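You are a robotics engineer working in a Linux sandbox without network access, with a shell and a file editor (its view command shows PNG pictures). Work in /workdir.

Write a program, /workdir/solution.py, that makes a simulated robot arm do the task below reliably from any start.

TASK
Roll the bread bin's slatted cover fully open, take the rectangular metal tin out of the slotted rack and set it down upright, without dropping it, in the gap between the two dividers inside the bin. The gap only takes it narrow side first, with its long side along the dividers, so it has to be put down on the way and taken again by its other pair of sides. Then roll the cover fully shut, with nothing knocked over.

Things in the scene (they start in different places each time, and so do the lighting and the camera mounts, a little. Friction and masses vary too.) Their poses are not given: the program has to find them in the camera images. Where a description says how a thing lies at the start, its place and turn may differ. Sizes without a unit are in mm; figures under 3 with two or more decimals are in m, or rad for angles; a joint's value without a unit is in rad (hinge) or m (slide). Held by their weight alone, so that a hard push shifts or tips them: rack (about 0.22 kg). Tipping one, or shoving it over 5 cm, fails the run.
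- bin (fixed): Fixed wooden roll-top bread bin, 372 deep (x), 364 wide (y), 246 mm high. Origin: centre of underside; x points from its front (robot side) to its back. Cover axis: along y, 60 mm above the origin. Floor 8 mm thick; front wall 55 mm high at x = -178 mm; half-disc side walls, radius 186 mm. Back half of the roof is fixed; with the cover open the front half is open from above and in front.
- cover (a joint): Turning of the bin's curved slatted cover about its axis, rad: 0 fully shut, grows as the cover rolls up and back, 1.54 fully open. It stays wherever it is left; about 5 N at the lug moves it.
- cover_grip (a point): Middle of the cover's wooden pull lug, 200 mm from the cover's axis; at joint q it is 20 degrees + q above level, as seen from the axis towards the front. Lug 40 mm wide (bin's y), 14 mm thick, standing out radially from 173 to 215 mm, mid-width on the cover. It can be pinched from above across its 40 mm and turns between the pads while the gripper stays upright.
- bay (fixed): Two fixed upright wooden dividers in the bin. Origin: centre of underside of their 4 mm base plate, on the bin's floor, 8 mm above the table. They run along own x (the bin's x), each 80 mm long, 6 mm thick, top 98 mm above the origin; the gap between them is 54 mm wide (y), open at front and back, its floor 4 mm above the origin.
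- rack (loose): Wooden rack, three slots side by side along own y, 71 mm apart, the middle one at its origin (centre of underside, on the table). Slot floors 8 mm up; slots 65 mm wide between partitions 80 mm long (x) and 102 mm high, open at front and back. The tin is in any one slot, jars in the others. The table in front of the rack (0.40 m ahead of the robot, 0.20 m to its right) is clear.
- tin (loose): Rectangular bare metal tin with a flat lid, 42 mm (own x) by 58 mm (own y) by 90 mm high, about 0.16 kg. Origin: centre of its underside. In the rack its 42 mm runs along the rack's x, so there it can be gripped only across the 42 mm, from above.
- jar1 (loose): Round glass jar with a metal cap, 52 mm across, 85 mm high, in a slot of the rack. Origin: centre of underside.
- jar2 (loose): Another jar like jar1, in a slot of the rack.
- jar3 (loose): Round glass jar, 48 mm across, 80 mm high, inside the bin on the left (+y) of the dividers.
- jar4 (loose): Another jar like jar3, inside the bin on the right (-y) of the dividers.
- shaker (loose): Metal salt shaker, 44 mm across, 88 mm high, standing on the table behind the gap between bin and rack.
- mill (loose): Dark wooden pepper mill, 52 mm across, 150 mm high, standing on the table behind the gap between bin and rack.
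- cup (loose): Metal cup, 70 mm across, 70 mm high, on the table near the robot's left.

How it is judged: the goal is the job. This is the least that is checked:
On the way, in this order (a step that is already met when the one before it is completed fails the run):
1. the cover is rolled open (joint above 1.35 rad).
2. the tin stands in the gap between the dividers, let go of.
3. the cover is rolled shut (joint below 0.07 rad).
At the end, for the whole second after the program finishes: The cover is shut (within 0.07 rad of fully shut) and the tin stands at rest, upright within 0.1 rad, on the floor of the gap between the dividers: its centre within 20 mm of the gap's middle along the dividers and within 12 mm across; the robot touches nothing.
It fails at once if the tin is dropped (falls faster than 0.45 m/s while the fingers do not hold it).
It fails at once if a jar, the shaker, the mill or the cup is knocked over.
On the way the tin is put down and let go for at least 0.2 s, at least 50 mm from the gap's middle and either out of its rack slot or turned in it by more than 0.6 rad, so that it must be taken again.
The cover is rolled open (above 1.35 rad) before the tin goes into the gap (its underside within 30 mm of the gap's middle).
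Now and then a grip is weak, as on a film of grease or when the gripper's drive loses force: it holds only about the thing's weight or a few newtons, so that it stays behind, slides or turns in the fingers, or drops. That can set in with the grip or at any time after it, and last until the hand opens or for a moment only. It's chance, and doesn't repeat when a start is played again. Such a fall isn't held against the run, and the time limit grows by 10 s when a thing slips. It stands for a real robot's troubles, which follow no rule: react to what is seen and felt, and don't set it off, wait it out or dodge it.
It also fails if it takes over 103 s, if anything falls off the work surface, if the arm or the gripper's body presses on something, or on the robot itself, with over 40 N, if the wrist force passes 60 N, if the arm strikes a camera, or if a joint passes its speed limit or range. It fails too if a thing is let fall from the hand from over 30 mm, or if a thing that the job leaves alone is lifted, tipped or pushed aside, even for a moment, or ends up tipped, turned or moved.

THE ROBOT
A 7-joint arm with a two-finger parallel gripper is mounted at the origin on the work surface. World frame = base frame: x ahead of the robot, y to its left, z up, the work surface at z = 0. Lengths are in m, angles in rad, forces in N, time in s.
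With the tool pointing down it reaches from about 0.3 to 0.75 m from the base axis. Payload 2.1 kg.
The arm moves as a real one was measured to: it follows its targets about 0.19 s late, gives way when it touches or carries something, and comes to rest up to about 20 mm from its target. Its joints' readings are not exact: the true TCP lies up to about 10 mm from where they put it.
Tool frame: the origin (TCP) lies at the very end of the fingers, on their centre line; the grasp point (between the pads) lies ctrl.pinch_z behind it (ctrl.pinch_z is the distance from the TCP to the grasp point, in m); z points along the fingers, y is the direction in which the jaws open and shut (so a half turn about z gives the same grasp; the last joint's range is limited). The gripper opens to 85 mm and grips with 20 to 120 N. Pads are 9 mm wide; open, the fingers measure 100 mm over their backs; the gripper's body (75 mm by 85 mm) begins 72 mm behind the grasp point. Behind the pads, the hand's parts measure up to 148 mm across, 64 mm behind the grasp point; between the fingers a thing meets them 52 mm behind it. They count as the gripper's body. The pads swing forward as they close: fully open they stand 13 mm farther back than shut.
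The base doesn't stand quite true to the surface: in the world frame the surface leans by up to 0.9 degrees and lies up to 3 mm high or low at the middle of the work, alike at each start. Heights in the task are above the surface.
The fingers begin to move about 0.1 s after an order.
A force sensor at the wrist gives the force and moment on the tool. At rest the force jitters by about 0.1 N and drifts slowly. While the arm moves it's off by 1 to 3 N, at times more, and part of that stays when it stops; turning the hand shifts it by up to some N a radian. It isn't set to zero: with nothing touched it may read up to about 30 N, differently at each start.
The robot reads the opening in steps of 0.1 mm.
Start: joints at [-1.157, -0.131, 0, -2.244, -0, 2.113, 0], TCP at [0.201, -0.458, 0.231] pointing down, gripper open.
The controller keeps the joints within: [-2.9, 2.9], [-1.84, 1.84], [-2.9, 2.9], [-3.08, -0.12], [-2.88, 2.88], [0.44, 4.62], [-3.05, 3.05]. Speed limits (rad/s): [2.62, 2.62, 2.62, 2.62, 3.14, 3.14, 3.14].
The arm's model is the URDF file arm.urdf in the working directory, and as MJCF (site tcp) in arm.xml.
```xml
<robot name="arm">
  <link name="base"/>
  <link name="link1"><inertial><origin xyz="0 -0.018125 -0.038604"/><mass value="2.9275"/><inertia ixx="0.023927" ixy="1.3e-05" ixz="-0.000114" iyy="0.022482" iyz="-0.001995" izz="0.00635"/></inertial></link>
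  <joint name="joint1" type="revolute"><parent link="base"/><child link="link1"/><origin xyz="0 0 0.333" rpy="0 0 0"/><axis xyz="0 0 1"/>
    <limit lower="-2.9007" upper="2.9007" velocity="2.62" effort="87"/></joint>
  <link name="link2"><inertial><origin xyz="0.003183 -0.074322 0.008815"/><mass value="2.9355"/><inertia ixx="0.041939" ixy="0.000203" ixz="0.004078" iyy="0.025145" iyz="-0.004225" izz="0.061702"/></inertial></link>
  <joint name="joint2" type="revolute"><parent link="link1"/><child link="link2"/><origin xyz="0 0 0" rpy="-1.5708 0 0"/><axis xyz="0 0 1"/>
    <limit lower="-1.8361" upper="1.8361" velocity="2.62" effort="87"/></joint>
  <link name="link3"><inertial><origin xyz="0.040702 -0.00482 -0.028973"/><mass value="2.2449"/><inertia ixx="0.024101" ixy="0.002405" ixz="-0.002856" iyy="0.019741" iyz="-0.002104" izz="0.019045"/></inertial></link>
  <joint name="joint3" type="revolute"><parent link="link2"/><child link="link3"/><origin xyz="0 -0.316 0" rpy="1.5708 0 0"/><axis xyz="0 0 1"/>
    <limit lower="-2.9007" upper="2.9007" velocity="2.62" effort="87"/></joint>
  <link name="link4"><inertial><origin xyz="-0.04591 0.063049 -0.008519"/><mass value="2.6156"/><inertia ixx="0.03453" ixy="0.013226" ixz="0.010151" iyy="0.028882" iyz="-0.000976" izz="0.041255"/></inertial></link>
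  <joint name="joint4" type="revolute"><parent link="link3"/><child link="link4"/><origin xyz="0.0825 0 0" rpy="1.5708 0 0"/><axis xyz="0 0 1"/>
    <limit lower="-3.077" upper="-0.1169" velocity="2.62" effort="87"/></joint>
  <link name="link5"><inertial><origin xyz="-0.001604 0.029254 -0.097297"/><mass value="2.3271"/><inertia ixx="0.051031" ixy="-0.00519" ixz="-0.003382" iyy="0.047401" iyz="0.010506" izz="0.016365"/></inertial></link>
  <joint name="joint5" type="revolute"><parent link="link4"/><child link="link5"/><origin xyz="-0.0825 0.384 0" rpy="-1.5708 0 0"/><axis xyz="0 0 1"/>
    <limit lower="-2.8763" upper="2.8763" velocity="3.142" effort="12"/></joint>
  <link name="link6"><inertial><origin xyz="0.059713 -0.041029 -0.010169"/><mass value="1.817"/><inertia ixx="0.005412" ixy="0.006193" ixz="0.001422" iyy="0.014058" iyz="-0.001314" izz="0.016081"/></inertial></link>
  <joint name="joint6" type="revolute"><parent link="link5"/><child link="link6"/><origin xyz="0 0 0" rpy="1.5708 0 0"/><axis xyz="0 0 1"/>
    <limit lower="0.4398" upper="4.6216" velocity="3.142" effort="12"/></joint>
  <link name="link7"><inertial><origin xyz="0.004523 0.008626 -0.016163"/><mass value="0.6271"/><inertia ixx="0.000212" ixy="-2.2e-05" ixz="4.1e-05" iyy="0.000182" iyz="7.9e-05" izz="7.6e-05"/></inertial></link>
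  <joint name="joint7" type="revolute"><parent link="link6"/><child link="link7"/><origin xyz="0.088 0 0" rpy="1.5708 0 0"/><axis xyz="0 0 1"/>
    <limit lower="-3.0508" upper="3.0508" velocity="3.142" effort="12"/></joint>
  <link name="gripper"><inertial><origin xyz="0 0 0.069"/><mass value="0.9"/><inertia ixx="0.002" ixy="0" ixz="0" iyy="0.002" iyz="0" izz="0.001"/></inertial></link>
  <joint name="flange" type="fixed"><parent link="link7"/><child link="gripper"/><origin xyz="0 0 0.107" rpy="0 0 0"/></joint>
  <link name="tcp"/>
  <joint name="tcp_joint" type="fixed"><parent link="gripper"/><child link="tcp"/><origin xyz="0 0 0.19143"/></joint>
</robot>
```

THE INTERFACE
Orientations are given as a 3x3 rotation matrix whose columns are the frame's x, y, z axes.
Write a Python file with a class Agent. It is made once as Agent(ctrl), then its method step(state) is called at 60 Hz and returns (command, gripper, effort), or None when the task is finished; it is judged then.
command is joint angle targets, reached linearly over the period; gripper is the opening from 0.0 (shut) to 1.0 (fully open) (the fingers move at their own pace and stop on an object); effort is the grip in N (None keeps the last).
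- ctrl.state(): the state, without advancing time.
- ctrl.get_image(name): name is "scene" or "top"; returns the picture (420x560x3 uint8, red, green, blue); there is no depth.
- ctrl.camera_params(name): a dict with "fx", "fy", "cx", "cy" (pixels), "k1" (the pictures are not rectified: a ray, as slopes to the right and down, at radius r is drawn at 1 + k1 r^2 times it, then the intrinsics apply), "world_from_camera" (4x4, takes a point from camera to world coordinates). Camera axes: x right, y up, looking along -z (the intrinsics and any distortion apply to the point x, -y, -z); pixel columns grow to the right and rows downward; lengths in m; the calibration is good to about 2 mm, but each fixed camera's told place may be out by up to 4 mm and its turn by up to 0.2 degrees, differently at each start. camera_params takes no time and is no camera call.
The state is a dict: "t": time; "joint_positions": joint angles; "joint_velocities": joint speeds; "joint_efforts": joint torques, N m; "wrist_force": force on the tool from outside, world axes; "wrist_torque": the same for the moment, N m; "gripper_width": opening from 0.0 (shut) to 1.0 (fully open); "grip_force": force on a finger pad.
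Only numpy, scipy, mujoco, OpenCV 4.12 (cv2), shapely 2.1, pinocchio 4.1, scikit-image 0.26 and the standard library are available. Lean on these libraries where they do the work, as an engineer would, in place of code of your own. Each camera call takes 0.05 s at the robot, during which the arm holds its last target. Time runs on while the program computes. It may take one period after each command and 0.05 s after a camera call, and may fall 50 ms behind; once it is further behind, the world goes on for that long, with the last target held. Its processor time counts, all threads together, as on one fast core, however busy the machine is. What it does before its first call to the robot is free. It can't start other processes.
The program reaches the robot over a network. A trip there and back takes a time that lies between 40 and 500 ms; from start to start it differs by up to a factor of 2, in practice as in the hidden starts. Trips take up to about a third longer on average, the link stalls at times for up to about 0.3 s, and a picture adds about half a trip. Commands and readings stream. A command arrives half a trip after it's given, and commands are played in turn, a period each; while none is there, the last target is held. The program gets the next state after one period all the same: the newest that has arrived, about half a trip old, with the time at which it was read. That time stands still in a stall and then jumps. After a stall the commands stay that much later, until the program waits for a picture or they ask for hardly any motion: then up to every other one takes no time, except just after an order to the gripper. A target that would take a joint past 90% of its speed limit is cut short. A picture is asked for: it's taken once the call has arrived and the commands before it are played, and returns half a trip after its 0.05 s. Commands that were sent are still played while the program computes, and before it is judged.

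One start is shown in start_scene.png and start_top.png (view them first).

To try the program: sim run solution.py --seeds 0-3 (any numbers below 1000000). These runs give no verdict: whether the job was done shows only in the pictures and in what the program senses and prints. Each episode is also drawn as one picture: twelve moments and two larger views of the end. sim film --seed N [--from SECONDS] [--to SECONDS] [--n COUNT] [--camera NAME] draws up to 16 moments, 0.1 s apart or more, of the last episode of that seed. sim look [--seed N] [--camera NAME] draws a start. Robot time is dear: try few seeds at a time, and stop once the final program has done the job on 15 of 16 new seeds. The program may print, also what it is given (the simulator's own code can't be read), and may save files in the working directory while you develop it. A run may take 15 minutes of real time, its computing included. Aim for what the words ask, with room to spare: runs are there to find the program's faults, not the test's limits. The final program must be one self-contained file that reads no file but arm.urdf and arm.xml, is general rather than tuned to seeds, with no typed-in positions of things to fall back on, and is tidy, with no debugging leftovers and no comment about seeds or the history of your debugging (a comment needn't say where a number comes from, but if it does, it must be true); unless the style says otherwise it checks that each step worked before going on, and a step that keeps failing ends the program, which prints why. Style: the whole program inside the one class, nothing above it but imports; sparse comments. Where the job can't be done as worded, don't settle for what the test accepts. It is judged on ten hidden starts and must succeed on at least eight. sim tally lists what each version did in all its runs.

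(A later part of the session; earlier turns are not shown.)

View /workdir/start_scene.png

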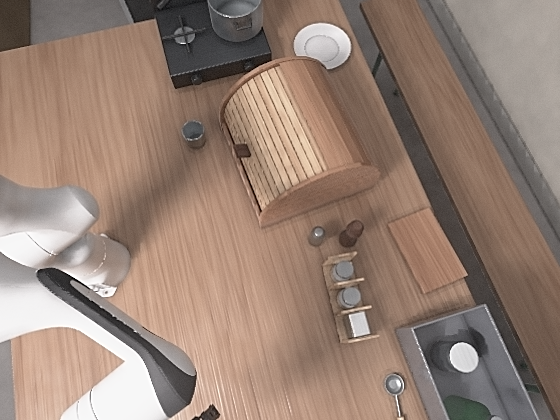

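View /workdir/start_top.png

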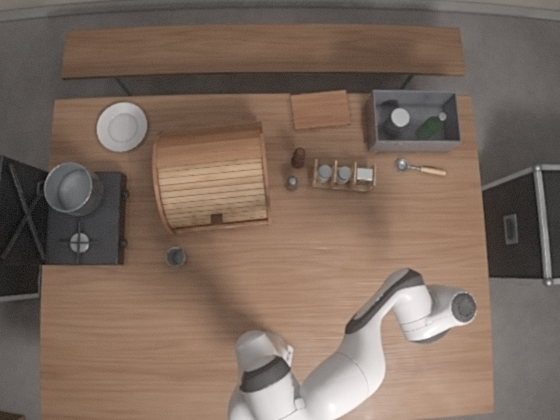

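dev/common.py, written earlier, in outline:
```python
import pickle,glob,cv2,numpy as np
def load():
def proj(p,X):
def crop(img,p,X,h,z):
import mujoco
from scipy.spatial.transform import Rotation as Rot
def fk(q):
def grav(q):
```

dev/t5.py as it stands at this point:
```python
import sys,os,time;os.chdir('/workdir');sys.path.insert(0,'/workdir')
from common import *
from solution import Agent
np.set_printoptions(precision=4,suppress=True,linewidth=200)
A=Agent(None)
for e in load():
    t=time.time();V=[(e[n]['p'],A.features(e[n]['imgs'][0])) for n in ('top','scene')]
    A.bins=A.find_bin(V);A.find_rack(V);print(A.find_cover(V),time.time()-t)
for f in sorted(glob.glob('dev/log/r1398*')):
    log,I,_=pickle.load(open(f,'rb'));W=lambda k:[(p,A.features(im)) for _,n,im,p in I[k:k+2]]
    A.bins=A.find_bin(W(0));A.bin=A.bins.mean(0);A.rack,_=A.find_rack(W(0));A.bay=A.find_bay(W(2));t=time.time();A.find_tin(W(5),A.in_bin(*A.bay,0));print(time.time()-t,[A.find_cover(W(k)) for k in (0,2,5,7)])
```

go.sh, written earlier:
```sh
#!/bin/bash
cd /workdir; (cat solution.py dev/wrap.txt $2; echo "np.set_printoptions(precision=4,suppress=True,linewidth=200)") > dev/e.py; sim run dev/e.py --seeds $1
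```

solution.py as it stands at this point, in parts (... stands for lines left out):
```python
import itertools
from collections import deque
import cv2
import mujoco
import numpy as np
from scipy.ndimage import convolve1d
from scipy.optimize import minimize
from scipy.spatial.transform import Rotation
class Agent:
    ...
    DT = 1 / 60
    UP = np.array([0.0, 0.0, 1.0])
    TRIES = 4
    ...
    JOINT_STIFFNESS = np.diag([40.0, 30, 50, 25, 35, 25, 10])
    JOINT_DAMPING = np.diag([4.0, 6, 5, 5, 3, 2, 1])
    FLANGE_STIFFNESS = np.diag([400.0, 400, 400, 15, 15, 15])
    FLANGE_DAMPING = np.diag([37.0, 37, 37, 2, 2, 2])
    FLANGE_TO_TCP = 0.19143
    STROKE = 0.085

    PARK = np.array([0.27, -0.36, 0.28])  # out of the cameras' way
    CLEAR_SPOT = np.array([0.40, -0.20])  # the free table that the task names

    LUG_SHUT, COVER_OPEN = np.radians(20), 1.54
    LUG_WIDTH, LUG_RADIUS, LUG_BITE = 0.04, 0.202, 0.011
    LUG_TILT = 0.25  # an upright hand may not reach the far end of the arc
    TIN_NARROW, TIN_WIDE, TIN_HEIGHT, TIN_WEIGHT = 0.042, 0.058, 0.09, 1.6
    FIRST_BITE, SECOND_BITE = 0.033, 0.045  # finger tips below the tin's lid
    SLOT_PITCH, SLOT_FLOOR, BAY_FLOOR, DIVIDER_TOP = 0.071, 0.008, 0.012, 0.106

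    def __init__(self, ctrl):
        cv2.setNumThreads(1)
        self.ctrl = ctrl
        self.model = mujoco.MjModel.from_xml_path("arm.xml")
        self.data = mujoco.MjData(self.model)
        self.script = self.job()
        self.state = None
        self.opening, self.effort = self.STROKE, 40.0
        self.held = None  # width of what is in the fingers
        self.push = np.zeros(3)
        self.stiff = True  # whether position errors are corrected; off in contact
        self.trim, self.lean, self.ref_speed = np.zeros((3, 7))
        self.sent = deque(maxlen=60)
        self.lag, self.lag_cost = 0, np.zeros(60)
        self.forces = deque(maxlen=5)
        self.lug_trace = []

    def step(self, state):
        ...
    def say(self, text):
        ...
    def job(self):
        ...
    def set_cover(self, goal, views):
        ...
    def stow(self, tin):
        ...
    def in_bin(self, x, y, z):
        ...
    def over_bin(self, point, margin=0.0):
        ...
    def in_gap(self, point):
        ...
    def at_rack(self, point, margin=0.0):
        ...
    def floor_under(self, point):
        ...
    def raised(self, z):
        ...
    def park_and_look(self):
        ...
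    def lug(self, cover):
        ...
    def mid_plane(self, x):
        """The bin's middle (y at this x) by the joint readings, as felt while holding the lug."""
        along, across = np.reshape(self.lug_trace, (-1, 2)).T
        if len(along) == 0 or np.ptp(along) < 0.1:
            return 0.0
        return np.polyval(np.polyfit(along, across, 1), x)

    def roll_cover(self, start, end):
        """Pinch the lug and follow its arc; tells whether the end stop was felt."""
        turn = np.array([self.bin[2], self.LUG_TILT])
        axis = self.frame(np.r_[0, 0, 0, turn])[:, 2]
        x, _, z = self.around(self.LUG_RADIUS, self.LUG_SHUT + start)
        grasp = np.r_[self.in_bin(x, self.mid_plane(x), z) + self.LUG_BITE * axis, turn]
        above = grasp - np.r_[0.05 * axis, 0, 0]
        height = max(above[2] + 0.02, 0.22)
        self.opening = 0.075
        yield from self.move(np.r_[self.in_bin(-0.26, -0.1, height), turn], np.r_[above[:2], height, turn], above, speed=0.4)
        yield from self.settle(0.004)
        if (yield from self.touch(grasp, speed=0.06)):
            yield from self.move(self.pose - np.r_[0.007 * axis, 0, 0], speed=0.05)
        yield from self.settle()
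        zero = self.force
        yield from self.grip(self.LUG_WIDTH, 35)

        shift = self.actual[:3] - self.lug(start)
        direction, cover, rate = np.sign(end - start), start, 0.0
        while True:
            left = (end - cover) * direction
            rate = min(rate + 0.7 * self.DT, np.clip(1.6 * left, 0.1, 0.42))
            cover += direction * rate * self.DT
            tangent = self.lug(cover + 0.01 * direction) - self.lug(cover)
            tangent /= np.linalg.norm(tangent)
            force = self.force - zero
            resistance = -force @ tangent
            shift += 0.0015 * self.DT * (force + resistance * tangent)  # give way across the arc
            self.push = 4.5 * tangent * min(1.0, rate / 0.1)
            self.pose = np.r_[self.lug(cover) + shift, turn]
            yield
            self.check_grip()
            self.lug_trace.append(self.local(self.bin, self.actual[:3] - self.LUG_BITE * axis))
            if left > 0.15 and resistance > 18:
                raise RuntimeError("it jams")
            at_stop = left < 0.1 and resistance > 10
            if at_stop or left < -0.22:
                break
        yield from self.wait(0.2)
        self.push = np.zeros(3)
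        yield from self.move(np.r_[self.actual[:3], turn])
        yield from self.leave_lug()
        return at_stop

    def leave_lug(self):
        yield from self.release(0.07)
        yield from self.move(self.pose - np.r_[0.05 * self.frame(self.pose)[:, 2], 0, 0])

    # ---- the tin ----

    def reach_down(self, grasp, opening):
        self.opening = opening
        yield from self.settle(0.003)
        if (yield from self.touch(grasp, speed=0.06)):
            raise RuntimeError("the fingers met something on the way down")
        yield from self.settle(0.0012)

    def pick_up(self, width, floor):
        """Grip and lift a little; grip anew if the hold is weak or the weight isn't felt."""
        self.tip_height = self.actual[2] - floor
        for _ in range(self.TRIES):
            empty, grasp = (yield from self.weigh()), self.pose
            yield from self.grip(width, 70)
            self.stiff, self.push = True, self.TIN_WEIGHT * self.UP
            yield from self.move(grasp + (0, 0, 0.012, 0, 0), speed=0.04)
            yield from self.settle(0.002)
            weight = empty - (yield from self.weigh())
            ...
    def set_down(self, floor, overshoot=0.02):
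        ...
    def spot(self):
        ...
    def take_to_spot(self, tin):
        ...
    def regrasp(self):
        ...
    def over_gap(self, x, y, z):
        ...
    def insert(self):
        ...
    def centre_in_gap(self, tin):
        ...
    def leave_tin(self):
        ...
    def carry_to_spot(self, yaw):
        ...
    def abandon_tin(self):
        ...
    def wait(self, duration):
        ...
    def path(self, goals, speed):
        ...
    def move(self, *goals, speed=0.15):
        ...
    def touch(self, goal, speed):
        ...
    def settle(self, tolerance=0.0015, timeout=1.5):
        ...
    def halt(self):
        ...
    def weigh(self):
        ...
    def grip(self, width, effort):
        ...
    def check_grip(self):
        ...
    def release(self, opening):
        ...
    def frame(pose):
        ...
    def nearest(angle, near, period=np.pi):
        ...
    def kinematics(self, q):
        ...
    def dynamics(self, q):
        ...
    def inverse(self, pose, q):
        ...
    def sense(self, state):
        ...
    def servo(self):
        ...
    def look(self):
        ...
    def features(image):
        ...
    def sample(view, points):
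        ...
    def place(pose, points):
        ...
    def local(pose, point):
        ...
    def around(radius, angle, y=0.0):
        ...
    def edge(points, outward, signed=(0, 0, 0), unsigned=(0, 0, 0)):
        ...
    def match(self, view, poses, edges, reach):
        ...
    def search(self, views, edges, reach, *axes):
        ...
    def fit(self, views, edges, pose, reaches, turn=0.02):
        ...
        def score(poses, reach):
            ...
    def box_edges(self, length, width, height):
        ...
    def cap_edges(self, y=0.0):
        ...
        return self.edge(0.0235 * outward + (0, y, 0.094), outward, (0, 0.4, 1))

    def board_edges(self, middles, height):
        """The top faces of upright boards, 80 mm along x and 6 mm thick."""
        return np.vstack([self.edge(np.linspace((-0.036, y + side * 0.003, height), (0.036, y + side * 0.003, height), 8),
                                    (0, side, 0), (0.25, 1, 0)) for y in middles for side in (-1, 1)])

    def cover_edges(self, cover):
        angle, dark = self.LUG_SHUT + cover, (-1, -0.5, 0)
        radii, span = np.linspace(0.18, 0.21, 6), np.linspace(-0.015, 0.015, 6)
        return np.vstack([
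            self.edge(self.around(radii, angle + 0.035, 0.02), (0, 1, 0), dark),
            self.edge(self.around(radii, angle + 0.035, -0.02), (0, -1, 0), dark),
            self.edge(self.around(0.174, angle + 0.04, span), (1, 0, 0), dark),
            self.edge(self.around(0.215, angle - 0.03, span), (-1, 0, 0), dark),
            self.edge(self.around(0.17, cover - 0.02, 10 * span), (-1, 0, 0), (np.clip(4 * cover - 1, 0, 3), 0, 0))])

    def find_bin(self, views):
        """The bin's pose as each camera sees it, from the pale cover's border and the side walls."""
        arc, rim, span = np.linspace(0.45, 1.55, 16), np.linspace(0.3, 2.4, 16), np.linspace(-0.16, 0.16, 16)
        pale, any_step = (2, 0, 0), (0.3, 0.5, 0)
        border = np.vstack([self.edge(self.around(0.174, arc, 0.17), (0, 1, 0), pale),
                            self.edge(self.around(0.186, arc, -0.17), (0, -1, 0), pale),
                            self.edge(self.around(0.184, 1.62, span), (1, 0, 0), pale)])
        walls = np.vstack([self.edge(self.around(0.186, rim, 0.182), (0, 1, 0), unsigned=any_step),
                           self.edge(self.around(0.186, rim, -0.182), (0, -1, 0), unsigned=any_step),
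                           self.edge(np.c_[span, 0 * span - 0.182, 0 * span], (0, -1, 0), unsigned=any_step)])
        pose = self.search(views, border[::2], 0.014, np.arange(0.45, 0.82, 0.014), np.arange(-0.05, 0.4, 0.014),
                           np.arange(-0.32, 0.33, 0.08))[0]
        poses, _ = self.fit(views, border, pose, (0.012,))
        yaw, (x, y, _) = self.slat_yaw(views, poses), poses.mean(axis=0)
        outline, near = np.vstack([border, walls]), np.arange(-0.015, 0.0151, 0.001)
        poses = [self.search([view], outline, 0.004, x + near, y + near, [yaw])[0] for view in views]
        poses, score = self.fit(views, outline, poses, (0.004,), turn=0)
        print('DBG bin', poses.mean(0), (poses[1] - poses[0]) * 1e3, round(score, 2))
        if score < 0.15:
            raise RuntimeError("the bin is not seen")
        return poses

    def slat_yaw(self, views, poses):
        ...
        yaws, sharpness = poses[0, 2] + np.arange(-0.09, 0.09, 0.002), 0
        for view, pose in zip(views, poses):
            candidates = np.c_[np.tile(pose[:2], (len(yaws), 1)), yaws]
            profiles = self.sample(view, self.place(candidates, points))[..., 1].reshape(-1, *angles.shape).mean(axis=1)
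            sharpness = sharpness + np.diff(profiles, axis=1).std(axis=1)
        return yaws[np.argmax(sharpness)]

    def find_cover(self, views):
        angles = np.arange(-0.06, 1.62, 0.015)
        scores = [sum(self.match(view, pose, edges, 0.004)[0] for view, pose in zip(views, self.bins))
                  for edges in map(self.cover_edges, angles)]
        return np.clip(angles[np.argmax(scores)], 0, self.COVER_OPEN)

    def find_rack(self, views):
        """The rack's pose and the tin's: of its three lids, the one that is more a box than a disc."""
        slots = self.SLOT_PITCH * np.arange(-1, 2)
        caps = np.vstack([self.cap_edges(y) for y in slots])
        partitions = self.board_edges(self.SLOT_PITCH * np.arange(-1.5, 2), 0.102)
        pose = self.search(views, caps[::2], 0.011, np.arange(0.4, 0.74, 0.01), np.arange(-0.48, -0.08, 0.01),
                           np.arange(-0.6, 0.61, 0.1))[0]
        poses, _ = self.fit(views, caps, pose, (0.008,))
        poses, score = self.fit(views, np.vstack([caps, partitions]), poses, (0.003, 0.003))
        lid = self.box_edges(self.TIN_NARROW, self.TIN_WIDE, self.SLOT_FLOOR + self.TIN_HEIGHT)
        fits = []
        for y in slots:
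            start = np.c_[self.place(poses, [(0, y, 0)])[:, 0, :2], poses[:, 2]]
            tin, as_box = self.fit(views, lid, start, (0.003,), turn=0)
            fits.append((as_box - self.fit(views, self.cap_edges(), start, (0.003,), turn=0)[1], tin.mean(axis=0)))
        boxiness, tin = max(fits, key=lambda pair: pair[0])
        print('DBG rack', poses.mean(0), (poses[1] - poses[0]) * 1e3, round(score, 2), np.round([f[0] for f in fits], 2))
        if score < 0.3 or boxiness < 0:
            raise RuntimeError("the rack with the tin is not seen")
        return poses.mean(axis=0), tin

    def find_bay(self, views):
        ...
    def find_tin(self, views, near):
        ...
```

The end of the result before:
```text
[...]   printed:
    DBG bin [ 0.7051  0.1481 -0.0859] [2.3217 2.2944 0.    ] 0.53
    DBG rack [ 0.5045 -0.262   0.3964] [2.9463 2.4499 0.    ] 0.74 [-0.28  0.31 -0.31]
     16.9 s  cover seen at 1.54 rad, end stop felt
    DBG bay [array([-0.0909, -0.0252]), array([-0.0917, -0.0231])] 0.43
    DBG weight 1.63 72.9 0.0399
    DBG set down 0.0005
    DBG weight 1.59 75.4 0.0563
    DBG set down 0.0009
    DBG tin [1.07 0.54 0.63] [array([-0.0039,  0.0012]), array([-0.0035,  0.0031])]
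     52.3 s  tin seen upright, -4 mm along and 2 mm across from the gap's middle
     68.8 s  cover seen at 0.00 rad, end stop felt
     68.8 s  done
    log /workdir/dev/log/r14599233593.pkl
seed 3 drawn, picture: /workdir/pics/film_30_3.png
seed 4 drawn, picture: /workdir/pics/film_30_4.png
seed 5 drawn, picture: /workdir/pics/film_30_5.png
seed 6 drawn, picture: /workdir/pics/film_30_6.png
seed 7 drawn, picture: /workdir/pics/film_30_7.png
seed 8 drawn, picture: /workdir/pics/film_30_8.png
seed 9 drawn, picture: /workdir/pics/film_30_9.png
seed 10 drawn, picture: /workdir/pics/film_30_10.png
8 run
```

```bash
cd /workdir; cat > dev/arc.py <<'E'
import sys,os;os.chdir('/workdir');sys.path.insert(0,'/workdir')
from common import *
from solution import Agent as A
pan=[]
for f in sys.argv[1:]:
    log,I,V=pickle.load(open(f,'rb')); b=V['bin']; z0=log[0]['st']['wrist_force']
    L=[l for l in log if 'roll_cover' in l['where']]
    R=[]
    for l in L:
        p=l['actual'][:3]-.011*A.frame(l['actual'])[:,2]; x,y=A.local(b,p); r=np.hypot(x,p[2]-.06); a=np.arctan2(p[2]-.06,-x)
        F=Rot.from_euler('z',-b[2]).apply(l['st']['wrist_force']-z0)
        R.append((l['st']['t'],a-.349,r*1e3,F@[np.sin(a),0,np.cos(a)],F@[-np.cos(a),0,np.sin(a)],l['st']['gripper_width']*85,l['st']['grip_force'],l['where'][-1]=='roll_cover'))
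    R=np.array(R,float); t=np.arange(len(R))/60
    k=np.where(np.diff(np.r_[0,R[:,7],0]))[0].reshape(-1,2)
    print(f,[ 'q %.2f->%.2f r %.0f %.0f %.0f'%(R[i,1],R[j-1,1],R[i,2],R[(i+j)//2,2],R[j-1,2]) for i,j in k])
    pan.append((f[-12:],t,np.c_[R[:,1]*15,np.clip(R[:,2]-202,-25,25),R[:,3],R[:,4],np.clip(R[:,5]-40,-10,10),R[:,6]/3]))
plot('dev/a.png',pan,H=250)
E
cd dev/log; python3 ../arc.py $(for k in 14488726422 14510043429 14499202469 14529261581 14577158796 14556282994; do echo dev/log/r$k.pkl; done)
```

View /workdir/dev/a.png

```text
dev/log/r14488726422.pkl ['q 0.26->1.56 r 202 206 209', 'q 1.54->-0.08 r 203 199 204']
dev/log/r14510043429.pkl ['q 0.05->1.56 r 203 209 214', 'q 1.54->1.50 r 203 203 202', 'q 1.53->-0.07 r 203 196 199']
dev/log/r14499202469.pkl ['q 0.15->1.56 r 202 208 212', 'q 1.54->-0.04 r 203 199 204']
dev/log/r14529261581.pkl ['q 0.02->1.57 r 203 207 212', 'q 1.54->1.50 r 203 202 202', 'q 1.52->1.48 r 203 203 202', 'q 1.49->-0.07 r 203 197 201']
dev/log/r14577158796.pkl ['q 0.04->1.58 r 203 211 215', 'q 1.51->1.49 r 203 203 203', 'q 1.50->0.76 r 203 202 201', 'q 0.70->-0.02 r 203 201 201']
dev/log/r14556282994.pkl ['q 0.22->1.57 r 202 205 208']
```

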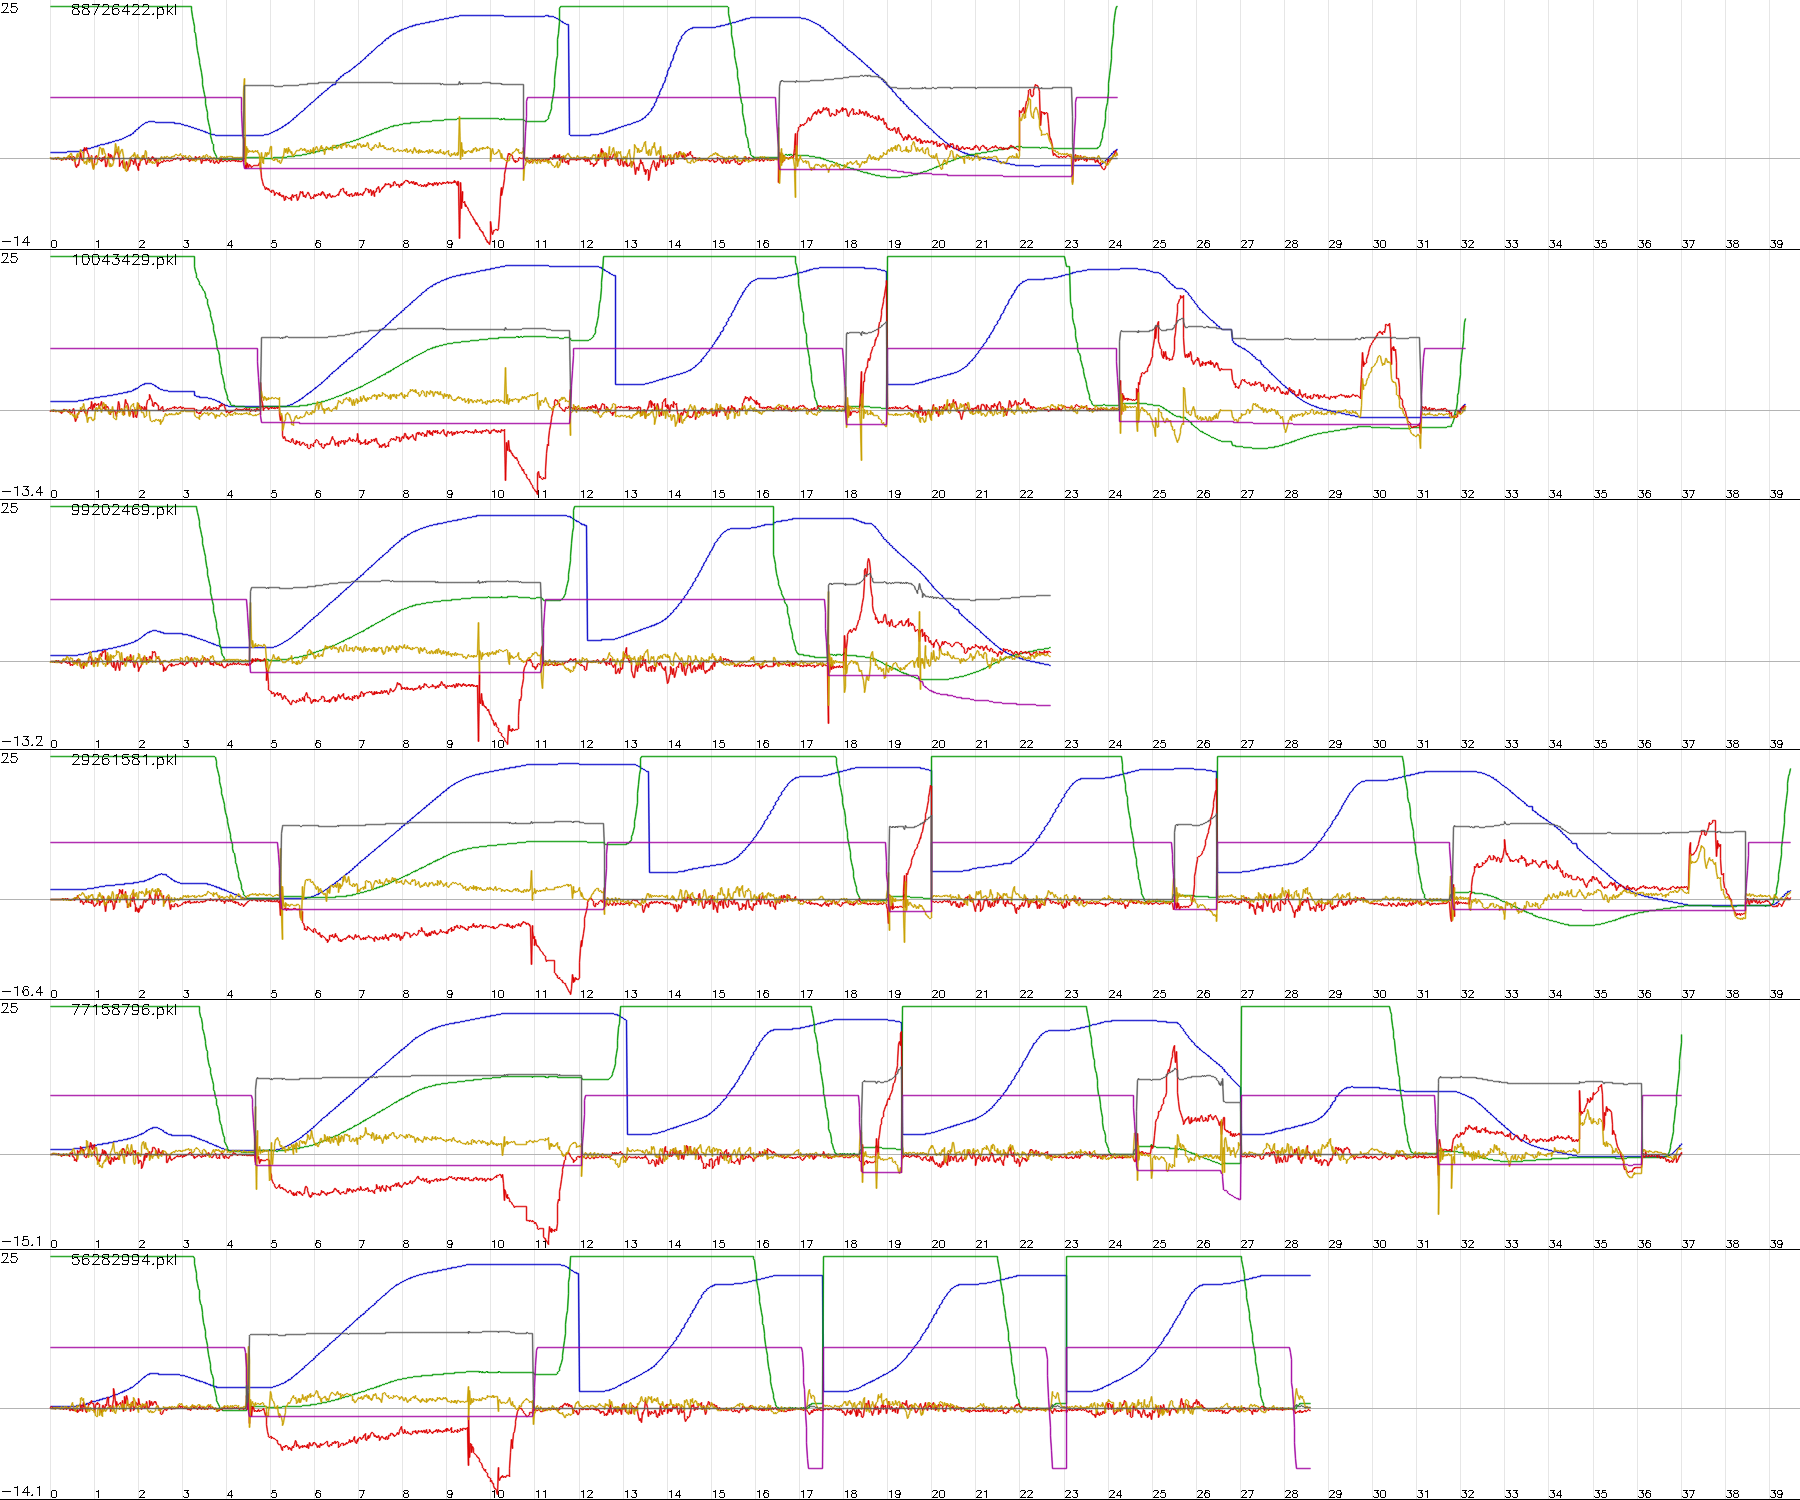

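```bash
cd /workdir; python3 - <<'E'
s=open('solution.py').read()
i=s.index("    def cover_edges");j=s.index("    def find_bin")
s=s[:i]+'''    def cover_edges(self, cover, eye):
        """The dark lug's outline as seen from eye (x and z in the bin's frame), and the cover's pale lip."""
        angle, dark = self.LUG_SHUT + cover, (-1, -0.7, 0)
        root = 0.174 if angle < 1.62 else 0.184
        radii, span = np.linspace(root + 0.005, 0.21, 6), np.linspace(-0.015, 0.015, 6)[:, None] * (0, 1, 0)
        corners = [self.around(radius, angle + side * 0.007 / radius) for radius in (root, 0.215) for side in (-1, 1)]
        corners.sort(key=lambda corner: (corner[0] - eye[0]) / (eye[1] - corner[2]))
        return np.vstack([self.edge(self.around(radii, angle, 0.02), (0, 1, 0), dark),
                          self.edge(self.around(radii, angle, -0.02), (0, -1, 0), dark),
                          self.edge(corners[0] + span, (-1, 0, 0), dark),
                          self.edge(corners[-1] + span, (1, 0, 0), dark),
                          self.edge(self.around(0.17, cover - 0.02) + 10 * span, (-1, 0, 0),
                                    np.clip(2 * cover - 0.6, 0, 1) * np.array([2, 1, 0]))])

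'''+s[j:]
i=s.index("        angles = np.arange(-0.06, 1.62");j=s.index("        return np.clip(angles[")
s=s[:i]+'''        angles, scores = np.arange(-0.06, 1.62, 0.012), 0
        for view, pose in zip(views, self.bins):
            camera = view[0]["world_from_camera"][:3, 3]
            eye = self.local(pose, camera)[0], camera[2]
            scores = scores + np.hstack([self.match(view, pose, self.cover_edges(cover, eye), 0.004) for cover in angles])
'''+s[j:]
open('solution.py','w').write(s)
E
cat > dev/t7.py <<'E'
import sys,os,time,io,contextlib;os.chdir('/workdir');sys.path.insert(0,'/workdir')
from common import *
from solution import Agent
A=Agent(None);A.COVER_OPEN=2;C=[]
for f in sorted(glob.glob(sys.argv[1])):
    log,I,V=pickle.load(open(f,'rb'));W=lambda k:[(p,A.features(im)) for _,n,im,p in I[k:k+2]]
    r=[];bins=V['bins']
    for k in range(0,len(I),2):
        v=W(k);A.bins=bins;q=A.find_cover(v);o=[]
        for c in (0,1): A.bins=bins[c:c+1];o.append(A.find_cover(v[c:c+1]))
        r.append('%.2f(%.2f %.2f)'%(q,*o))
        if k in(2,len(I)-2):
            col=[]
            for (_,n,im,p),b in zip(I[k:k+2],bins):
                X=A.place(b,A.around(.185,.25+q)[None])[0];c=crop(im,p,X,24,5);u=proj(p,X);cam=p['world_from_camera'][:3,3]
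                for w in proj(p,A.place(b,A.cover_edges(q,(A.local(b,cam)[0],cam[2]))[:,:3])): cv2.circle(c,tuple(np.round((w-u+24)*5).astype(int)),1,(255,0,0),-1)
                col.append(c)
            C.append(np.vstack(col))
    print(f[-15:],*r)
cv2.imwrite('dev/a.png',np.hstack([np.vstack(C[i:i+2]) for i in range(0,len(C),2)][:8]))
E
python3 dev/t7.py 'dev/log/r14*'
```

View /workdir/dev/a.png

```text
14488726422.pkl 0.26(0.25 0.28) 1.56(1.55 1.56) 1.56(1.55 1.56) 1.28(0.00 1.28)
14499202469.pkl 0.18(0.18 0.18) 1.56(1.56 1.56) 1.56(1.56 1.56) 0.04(0.04 0.04)
14510043429.pkl 0.07(0.08 0.07) 1.56(1.56 1.56) 1.56(1.56 1.56) 1.51(1.52 1.51) 0.02(0.05 0.01)
14529261581.pkl 0.05(0.04 0.05) 1.56(1.55 1.56) 1.56(1.55 1.56) 1.51(1.51 1.52) 1.49(1.48 1.49) 0.02(0.01 0.02)
14556282994.pkl 0.24(0.23 0.25) 1.56(1.55 1.56) 1.56(1.55 1.56) 1.56(1.55 1.56) 1.56(1.55 1.56)
14561954704.pkl 0.18(0.17 0.18) 1.55(1.55 1.56) 1.55(1.55 1.56) 0.02(0.02 0.04)
14577158796.pkl 0.05(0.05 0.05) 1.56(1.55 1.56) 1.56(1.55 1.56) 1.54(1.52 1.54) 0.70(0.70 0.71) 0.01(1.27 0.01)
14599233593.pkl 0.19(0.19 0.20) 1.56(1.56 1.56) 1.56(1.56 1.56) 0.02(0.02 0.02)
```

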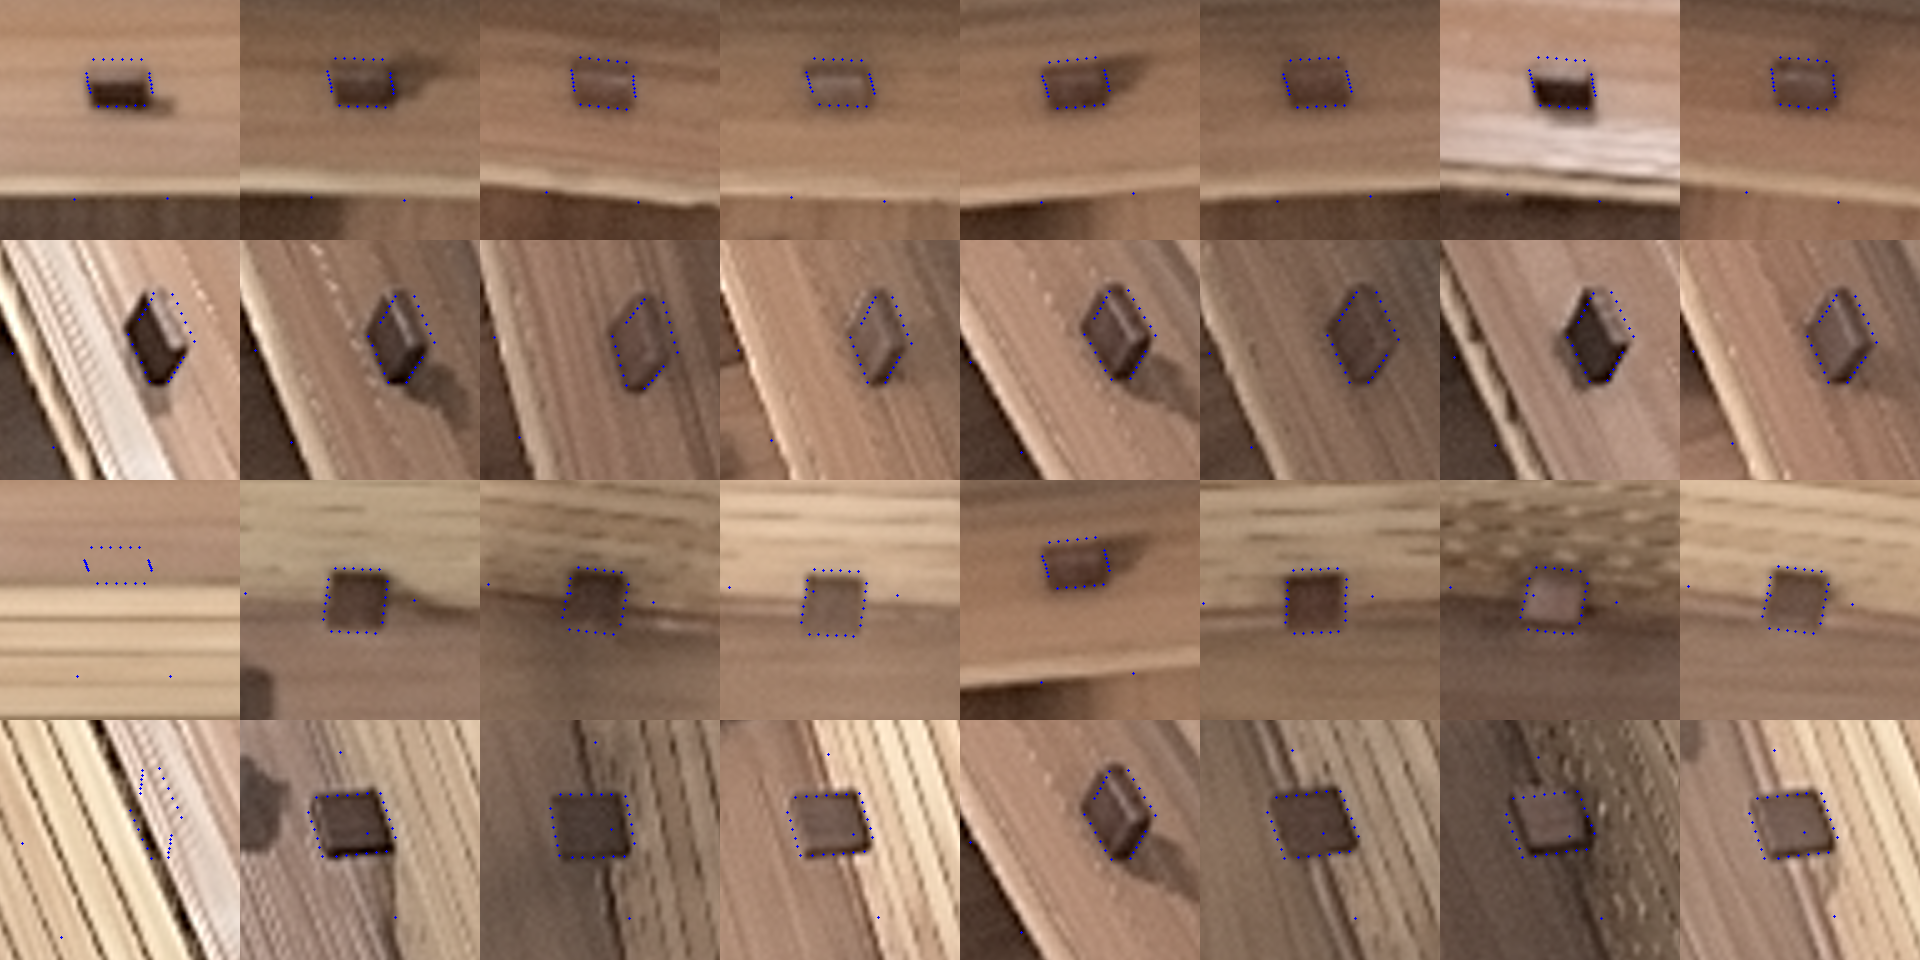

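```bash
cd /workdir; python3 - <<'E'
s=open('solution.py').read()
s=s.replace("0.184, 1.62, span","0.184, 1.605, span").replace("angle < 1.62 else","angle < 1.605 else")
i=s.index("    def find_cover");j=s.index("    def find_rack")
s=s[:i]+'''    def find_cover(self, views):
        """The cover's angle, from the lug's outline and from how far down the pale slats reach."""
        angles, scores = np.arange(-0.06, 1.62, 0.012), 0
        shell, span = np.arange(0.3, 2.1, 0.03), np.linspace(-0.14, 0.14, 15)
        front = shell < 1.55
        for view, pose in zip(views, self.bins):
            camera = view[0]["world_from_camera"][:3, 3]
            eye = self.local(pose, camera)[0], camera[2]
            scores = scores + np.hstack([self.match(view, pose, self.cover_edges(cover, eye), 0.004) for cover in angles])
            points = self.place(pose, self.around(0.174, shell[:, None], span).reshape(-1, 3))
            yellow = np.median(self.sample(view, points.reshape(len(shell), -1, 3))[..., 0], axis=1)
            pale = np.tanh(2 * (yellow[front] - np.median(yellow[shell > 1.7]) - 0.35))
            scores = scores + 0.5 * np.mean(np.sign(shell[front] - angles[:, None]) * pale, axis=1)
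        return np.clip(angles[np.argmax(scores)], 0, self.COVER_OPEN)

'''+s[j:]
i=s.index("    def roll_cover");j=s.index("    def leave_lug")
s=s[:i]+'''    def roll_cover(self, start, end):
        """Pinch the lug and roll the cover; tells whether the end stop was felt."""
        reach = np.linalg.norm(self.lug(self.COVER_OPEN)[:2])
        turn = np.array([self.bin[2], np.clip(4 * (reach - 0.72), 0.05, 0.4)])  # leaning the hand adds reach
        axis = self.frame(np.r_[0, 0, 0, turn])[:, 2]
        if self.open_grasp is not None and start > self.COVER_OPEN - 0.03:
            grasp = self.open_grasp
        else:
            radius = np.interp(start, (0.4, 1.2), (self.LUG_RADIUS, self.LUG_RADIUS + 0.007))  # tips clear of the roof
            x, _, z = self.around(radius, self.LUG_SHUT + start)
            grasp = np.r_[self.in_bin(x, self.mid_plane(x), z) + self.LUG_BITE * axis, turn]
        self.open_grasp = None
        above = grasp - np.r_[0.05 * axis, 0, 0]
        height = max(above[2] + 0.02, 0.22)
        self.opening = 0.075
        yield from self.move(np.r_[self.in_bin(-0.26, -0.1, height), turn], np.r_[above[:2], height, turn], above, speed=0.4)
        yield from self.settle(0.004)
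        if (yield from self.touch(grasp, speed=0.06)):
            yield from self.move(self.pose - np.r_[0.012 * axis, 0, 0], speed=0.05)
        cover = start
        for _ in range(self.TRIES):
            yield from self.settle()
            cover, blocked = yield from self.follow_arc(cover, end)
            if not blocked or abs(end - cover) < 0.1:
                if blocked and end > start:
                    self.open_grasp = self.pose
                yield from self.leave_lug()
                return blocked
            self.say("the fingers catch on the bin, pinching the lug farther out")
            yield from self.release(0.055)
            outward = (self.lug(cover) - self.in_bin(0, 0, 0.06)) / self.LUG_RADIUS
            yield from self.move(self.pose + np.r_[0.004 * outward, 0, 0], speed=0.04)
        raise RuntimeError("it jams")

    def follow_arc(self, start, end):
        """Pull the lug along until it resists or is well past the end; gives the angle reached and if it resisted."""
        zero, turn = self.force, self.pose[3:]
        yield from self.grip(self.LUG_WIDTH, 35)
        shift = self.actual[:3] - self.lug(start)
        direction, cover, rate, left, blocked = np.sign(end - start), start, 0.0, 1.0, False
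        while left > -0.22 and not blocked:
            left = (end - cover) * direction
            rate = min(rate + 0.7 * self.DT, np.clip(1.6 * left, 0.1, 0.42))
            cover += direction * rate * self.DT
            tangent = self.lug(cover + 0.01 * direction) - self.lug(cover)
            tangent /= np.linalg.norm(tangent)
            force = self.force - zero
            resistance = -force @ tangent
            shift += 0.0015 * self.DT * (force + resistance * tangent)  # give way across the arc
            self.push = 4.5 * tangent * min(1.0, rate / 0.1)
            self.pose = np.r_[self.lug(cover) + shift, turn]
            yield
            self.check_grip()
            self.lug_trace.append(self.local(self.bin, self.actual[:3] - self.LUG_BITE * self.frame(self.actual)[:, 2]))
            blocked = resistance > (10 if left < 0.05 else 17)
        yield from self.wait(0.2)
        cover += direction * (self.actual - self.pose)[:3] @ tangent / self.LUG_RADIUS
        self.push = np.zeros(3)
        yield from self.move(np.r_[self.actual[:3], turn])
        return np.clip(cover, 0, self.COVER_OPEN), blocked

'''+s[j:]
s=s.replace('''    LUG_TILT = 0.25  # an upright hand may not reach the far end of the arc
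''','')
s=s.replace("LUG_RADIUS, LUG_BITE = 0.04, 0.202, 0.011","LUG_RADIUS, LUG_BITE = 0.04, 0.201, 0.011")
s=s.replace("        self.lug_trace = []\n","        self.lug_trace = []\n        self.open_grasp = None  # the hand's pose as it let go of the fully opened cover\n")
open('solution.py','w').write(s)
E
sed -i "s/bins=V\['bins'\]/bins=A.find_bin(W(0))/" dev/t7.py; python3 dev/t7.py 'dev/log/r14*' | grep -v DBG;  python3 dev/t5.py | grep -v DBG | cut -c1-5 | xargs; dev/go.sh 4,6,7,9 2>&1 | grep -v "DBG [bw]\|DBG rack"
```

```text
14488726422.pkl 0.24(0.22 0.26) 1.55(1.54 1.55) 1.55(1.54 1.55) 0.00(0.00 0.00)
14499202469.pkl 0.17(0.17 0.17) 1.55(1.55 1.55) 1.55(1.55 1.55) 0.02(0.01 0.02)
14510043429.pkl 0.06(0.06 0.06) 1.55(1.54 1.55) 1.55(1.54 1.55) 1.51(1.50 1.51) 0.01(0.01 0.01)
14529261581.pkl 0.04(0.01 0.05) 1.55(1.54 1.56) 1.55(1.54 1.56) 1.51(1.50 1.51) 1.48(1.46 1.49) 0.01(0.00 0.02)
14556282994.pkl 0.23(0.20 0.25) 1.55(1.54 1.55) 1.55(1.54 1.55) 1.55(1.54 1.55) 1.55(1.54 1.55)
14561954704.pkl 0.17(0.16 0.17) 1.54(1.54 1.54) 1.54(1.54 1.54) 0.01(0.01 0.02)
14577158796.pkl 0.02(0.02 0.02) 1.55(1.54 1.55) 1.55(1.54 1.55) 1.52(1.51 1.52) 0.68(0.68 0.70) 0.00(0.00 0.00)
14599233593.pkl 0.17(0.17 0.18) 1.55(1.54 1.55) 1.55(1.54 1.55) 0.00(0.00 0.01)
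0.119 0.287 0.239 0.167 0.167 0.023 0.059 0.035 0.155 0.215 0.167 0.107 0.071 0.215 0.227 0.095 0.307 0.313
seed 4: ran (69.23 s, 1.3 s of it while the program computed)
  peaks (forces smoothed over 0.04 s; joint_speed as a share of its limit): {'wrist_N': 14.13, 'joint_speed': 0.69}
  printed:
     17.3 s  cover seen at 1.54 rad, end stop felt
    DBG set down 0.0010
    DBG set down 0.0010
    DBG tin [1.05 0.47 0.49] [array([-0.008 , -0.0006]), array([-0.0071,  0.0008])]
     51.0 s  tin seen upright, -8 mm along and 0 mm across from the gap's middle
     67.2 s  cover seen at 0.01 rad, end stop felt
     67.2 s  done
    log /workdir/dev/log/r14805109547.pkl
seed 6: ran (73.01 s, 1.38 s of it while the program computed)
  peaks (forces smoothed over 0.04 s; joint_speed as a share of its limit): {'wrist_N': 15.06, 'joint_speed': 0.73}
  printed:
     18.1 s  cover seen at 1.54 rad, end stop felt
    DBG set down 0.0007
    DBG set down 0.0014
    DBG tin [0.92 0.45 0.44] [array([-0.0078,  0.0002]), array([-0.0038,  0.0022])]
     53.8 s  tin seen upright, -6 mm along and 1 mm across from the gap's middle
     70.7 s  cover seen at 0.01 rad, end stop felt
     70.7 s  done
    log /workdir/dev/log/r14806185170.pkl
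seed 7: ran (70.87 s, 1.34 s of it while the program computed)
  peaks (forces smoothed over 0.04 s; joint_speed as a share of its limit): {'wrist_N': 15.59, 'joint_speed': 0.7}
  printed:
     17.4 s  cover seen at 1.54 rad, end stop felt
    DBG set down 0.0006
    DBG set down 0.0014
    DBG tin [1.08 0.46 0.61] [array([-0.0066,  0.0004]), array([-0.0057,  0.0033])]
     52.0 s  tin seen upright, -6 mm along and 2 mm across from the gap's middle
     68.8 s  cover seen at 0.00 rad, end stop felt
     68.8 s  done
    log /workdir/dev/log/r14805109901.pkl
seed 9: ran (68.98 s, 1.32 s of it while the program computed)
  peaks (forces smoothed over 0.04 s; joint_speed as a share of its limit): {'wrist_N': 17.1, 'joint_speed': 0.69}
  printed:
     16.4 s  cover seen at 1.54 rad, end stop felt
    DBG set down 0.0007
    DBG set down 0.0009
    DBG tin [1.07 0.59 0.57] [array([-0.0029,  0.0012]), array([-0.0005,  0.002 ])]
     50.2 s  tin seen upright, -2 mm along and 2 mm across from the gap's middle
     66.8 s  cover seen at 0.01 rad, end stop felt
     66.8 s  done
    log /workdir/dev/log/r14802614355.pkl
seed 4 drawn, picture: /workdir/pics/film_34_4.png
seed 6 drawn, picture: /workdir/pics/film_34_6.png
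seed 7 drawn, picture: /workdir/pics/film_34_7.png
seed 9 drawn, picture: /workdir/pics/film_34_9.png
4 run
```

```bash
cd /workdir; sed -i "s/l\['where'\]\[-1\]=='roll_cover'/l['where'][-1]=='follow_arc'/" dev/arc.py; python3 dev/arc.py dev/log/r148*; python3 dev/t5.py | grep -v rack| head -32 | paste - - | cut -c1-100
```

View /workdir/dev/a.png

```text
dev/log/r14802614355.pkl ['q 0.23->1.58 r 202 203 204', 'q 1.58->-0.00 r 205 202 201']
dev/log/r14805109547.pkl ['q 0.06->1.59 r 202 207 211', 'q 1.58->0.02 r 212 204 202']
dev/log/r14805109901.pkl ['q 0.02->1.58 r 201 205 209', 'q 1.58->-0.01 r 209 202 201']
dev/log/r14806185170.pkl ['q 0.03->1.59 r 202 206 209', 'q 1.59->0.02 r 210 203 201']
DBG bin [ 0.6274  0.2254 -0.0989] [-9.1762  0.9921  0.    ] 0.49	0.11999999999999994 0.5428736209869
DBG bin [ 0.674   0.2115 -0.1178] [-6.9291 -1.5744  0.    ] 0.39	0.2879999999999999 0.49115300178527
DBG bin [0.5928 0.1312 0.0214] [-3.8123  2.5467  0.    ] 0.54	0.23999999999999994 0.5201408863067627
DBG bin [0.6732 0.1265 0.1077] [ 1.9799 -8.1416  0.    ] 0.71	0.16799999999999993 0.5078742504119873
DBG bin [ 0.6476  0.1808 -0.05  ] [-1.9026 -2.8896  0.    ] 0.57	0.16799999999999993 0.5089468955993
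DBG bin [ 0.6665  0.2101 -0.0652] [-0.9048 -0.7132  0.    ] 0.48	0.02399999999999998 0.4904196262359
DBG bin [ 0.6394  0.1362 -0.0992] [-1.5164  3.4505  0.    ] 0.42	0.05999999999999997 0.4944176673889
DBG bin [ 0.58    0.2271 -0.0284] [2.2793 4.4225 0.    ] 0.38	0.035999999999999976 0.498711109161376
DBG bin [0.6691 0.1924 0.069 ] [ 1.3193 -3.191   0.    ] 0.4	0.15599999999999994 0.48429369926452637
DBG bin [0.6361 0.1496 0.0666] [-10.1611   2.5094   0.    ] 0.34	0.21599999999999991 0.4854760169982
DBG bin [ 0.7078  0.1491 -0.0857] [2.6475 4.2554 0.    ] 0.53	0.16799999999999993 0.4847280979156494
DBG bin [ 0.6691  0.1316 -0.1114] [ 0.0974 -1.8246  0.    ] 0.37	0.10799999999999996 0.5140938758850
DBG bin [0.6087 0.1147 0.089 ] [-1.0323  0.1367  0.    ] 0.43	0.07199999999999995 0.5001060962677002
DBG bin [ 0.6706  0.1381 -0.0766] [ 0.659 -4.273  0.   ] 0.38	0.21599999999999991 0.4859750270843506
DBG bin [ 0.5493  0.2778 -0.0562] [-7.0433 -3.2883  0.    ] 0.53	0.22799999999999992 0.4831495285034
DBG bin [ 0.6428  0.179  -0.1119] [ 0.3198 -3.812   0.    ] 0.48	0.09599999999999997 0.4958813190460
```

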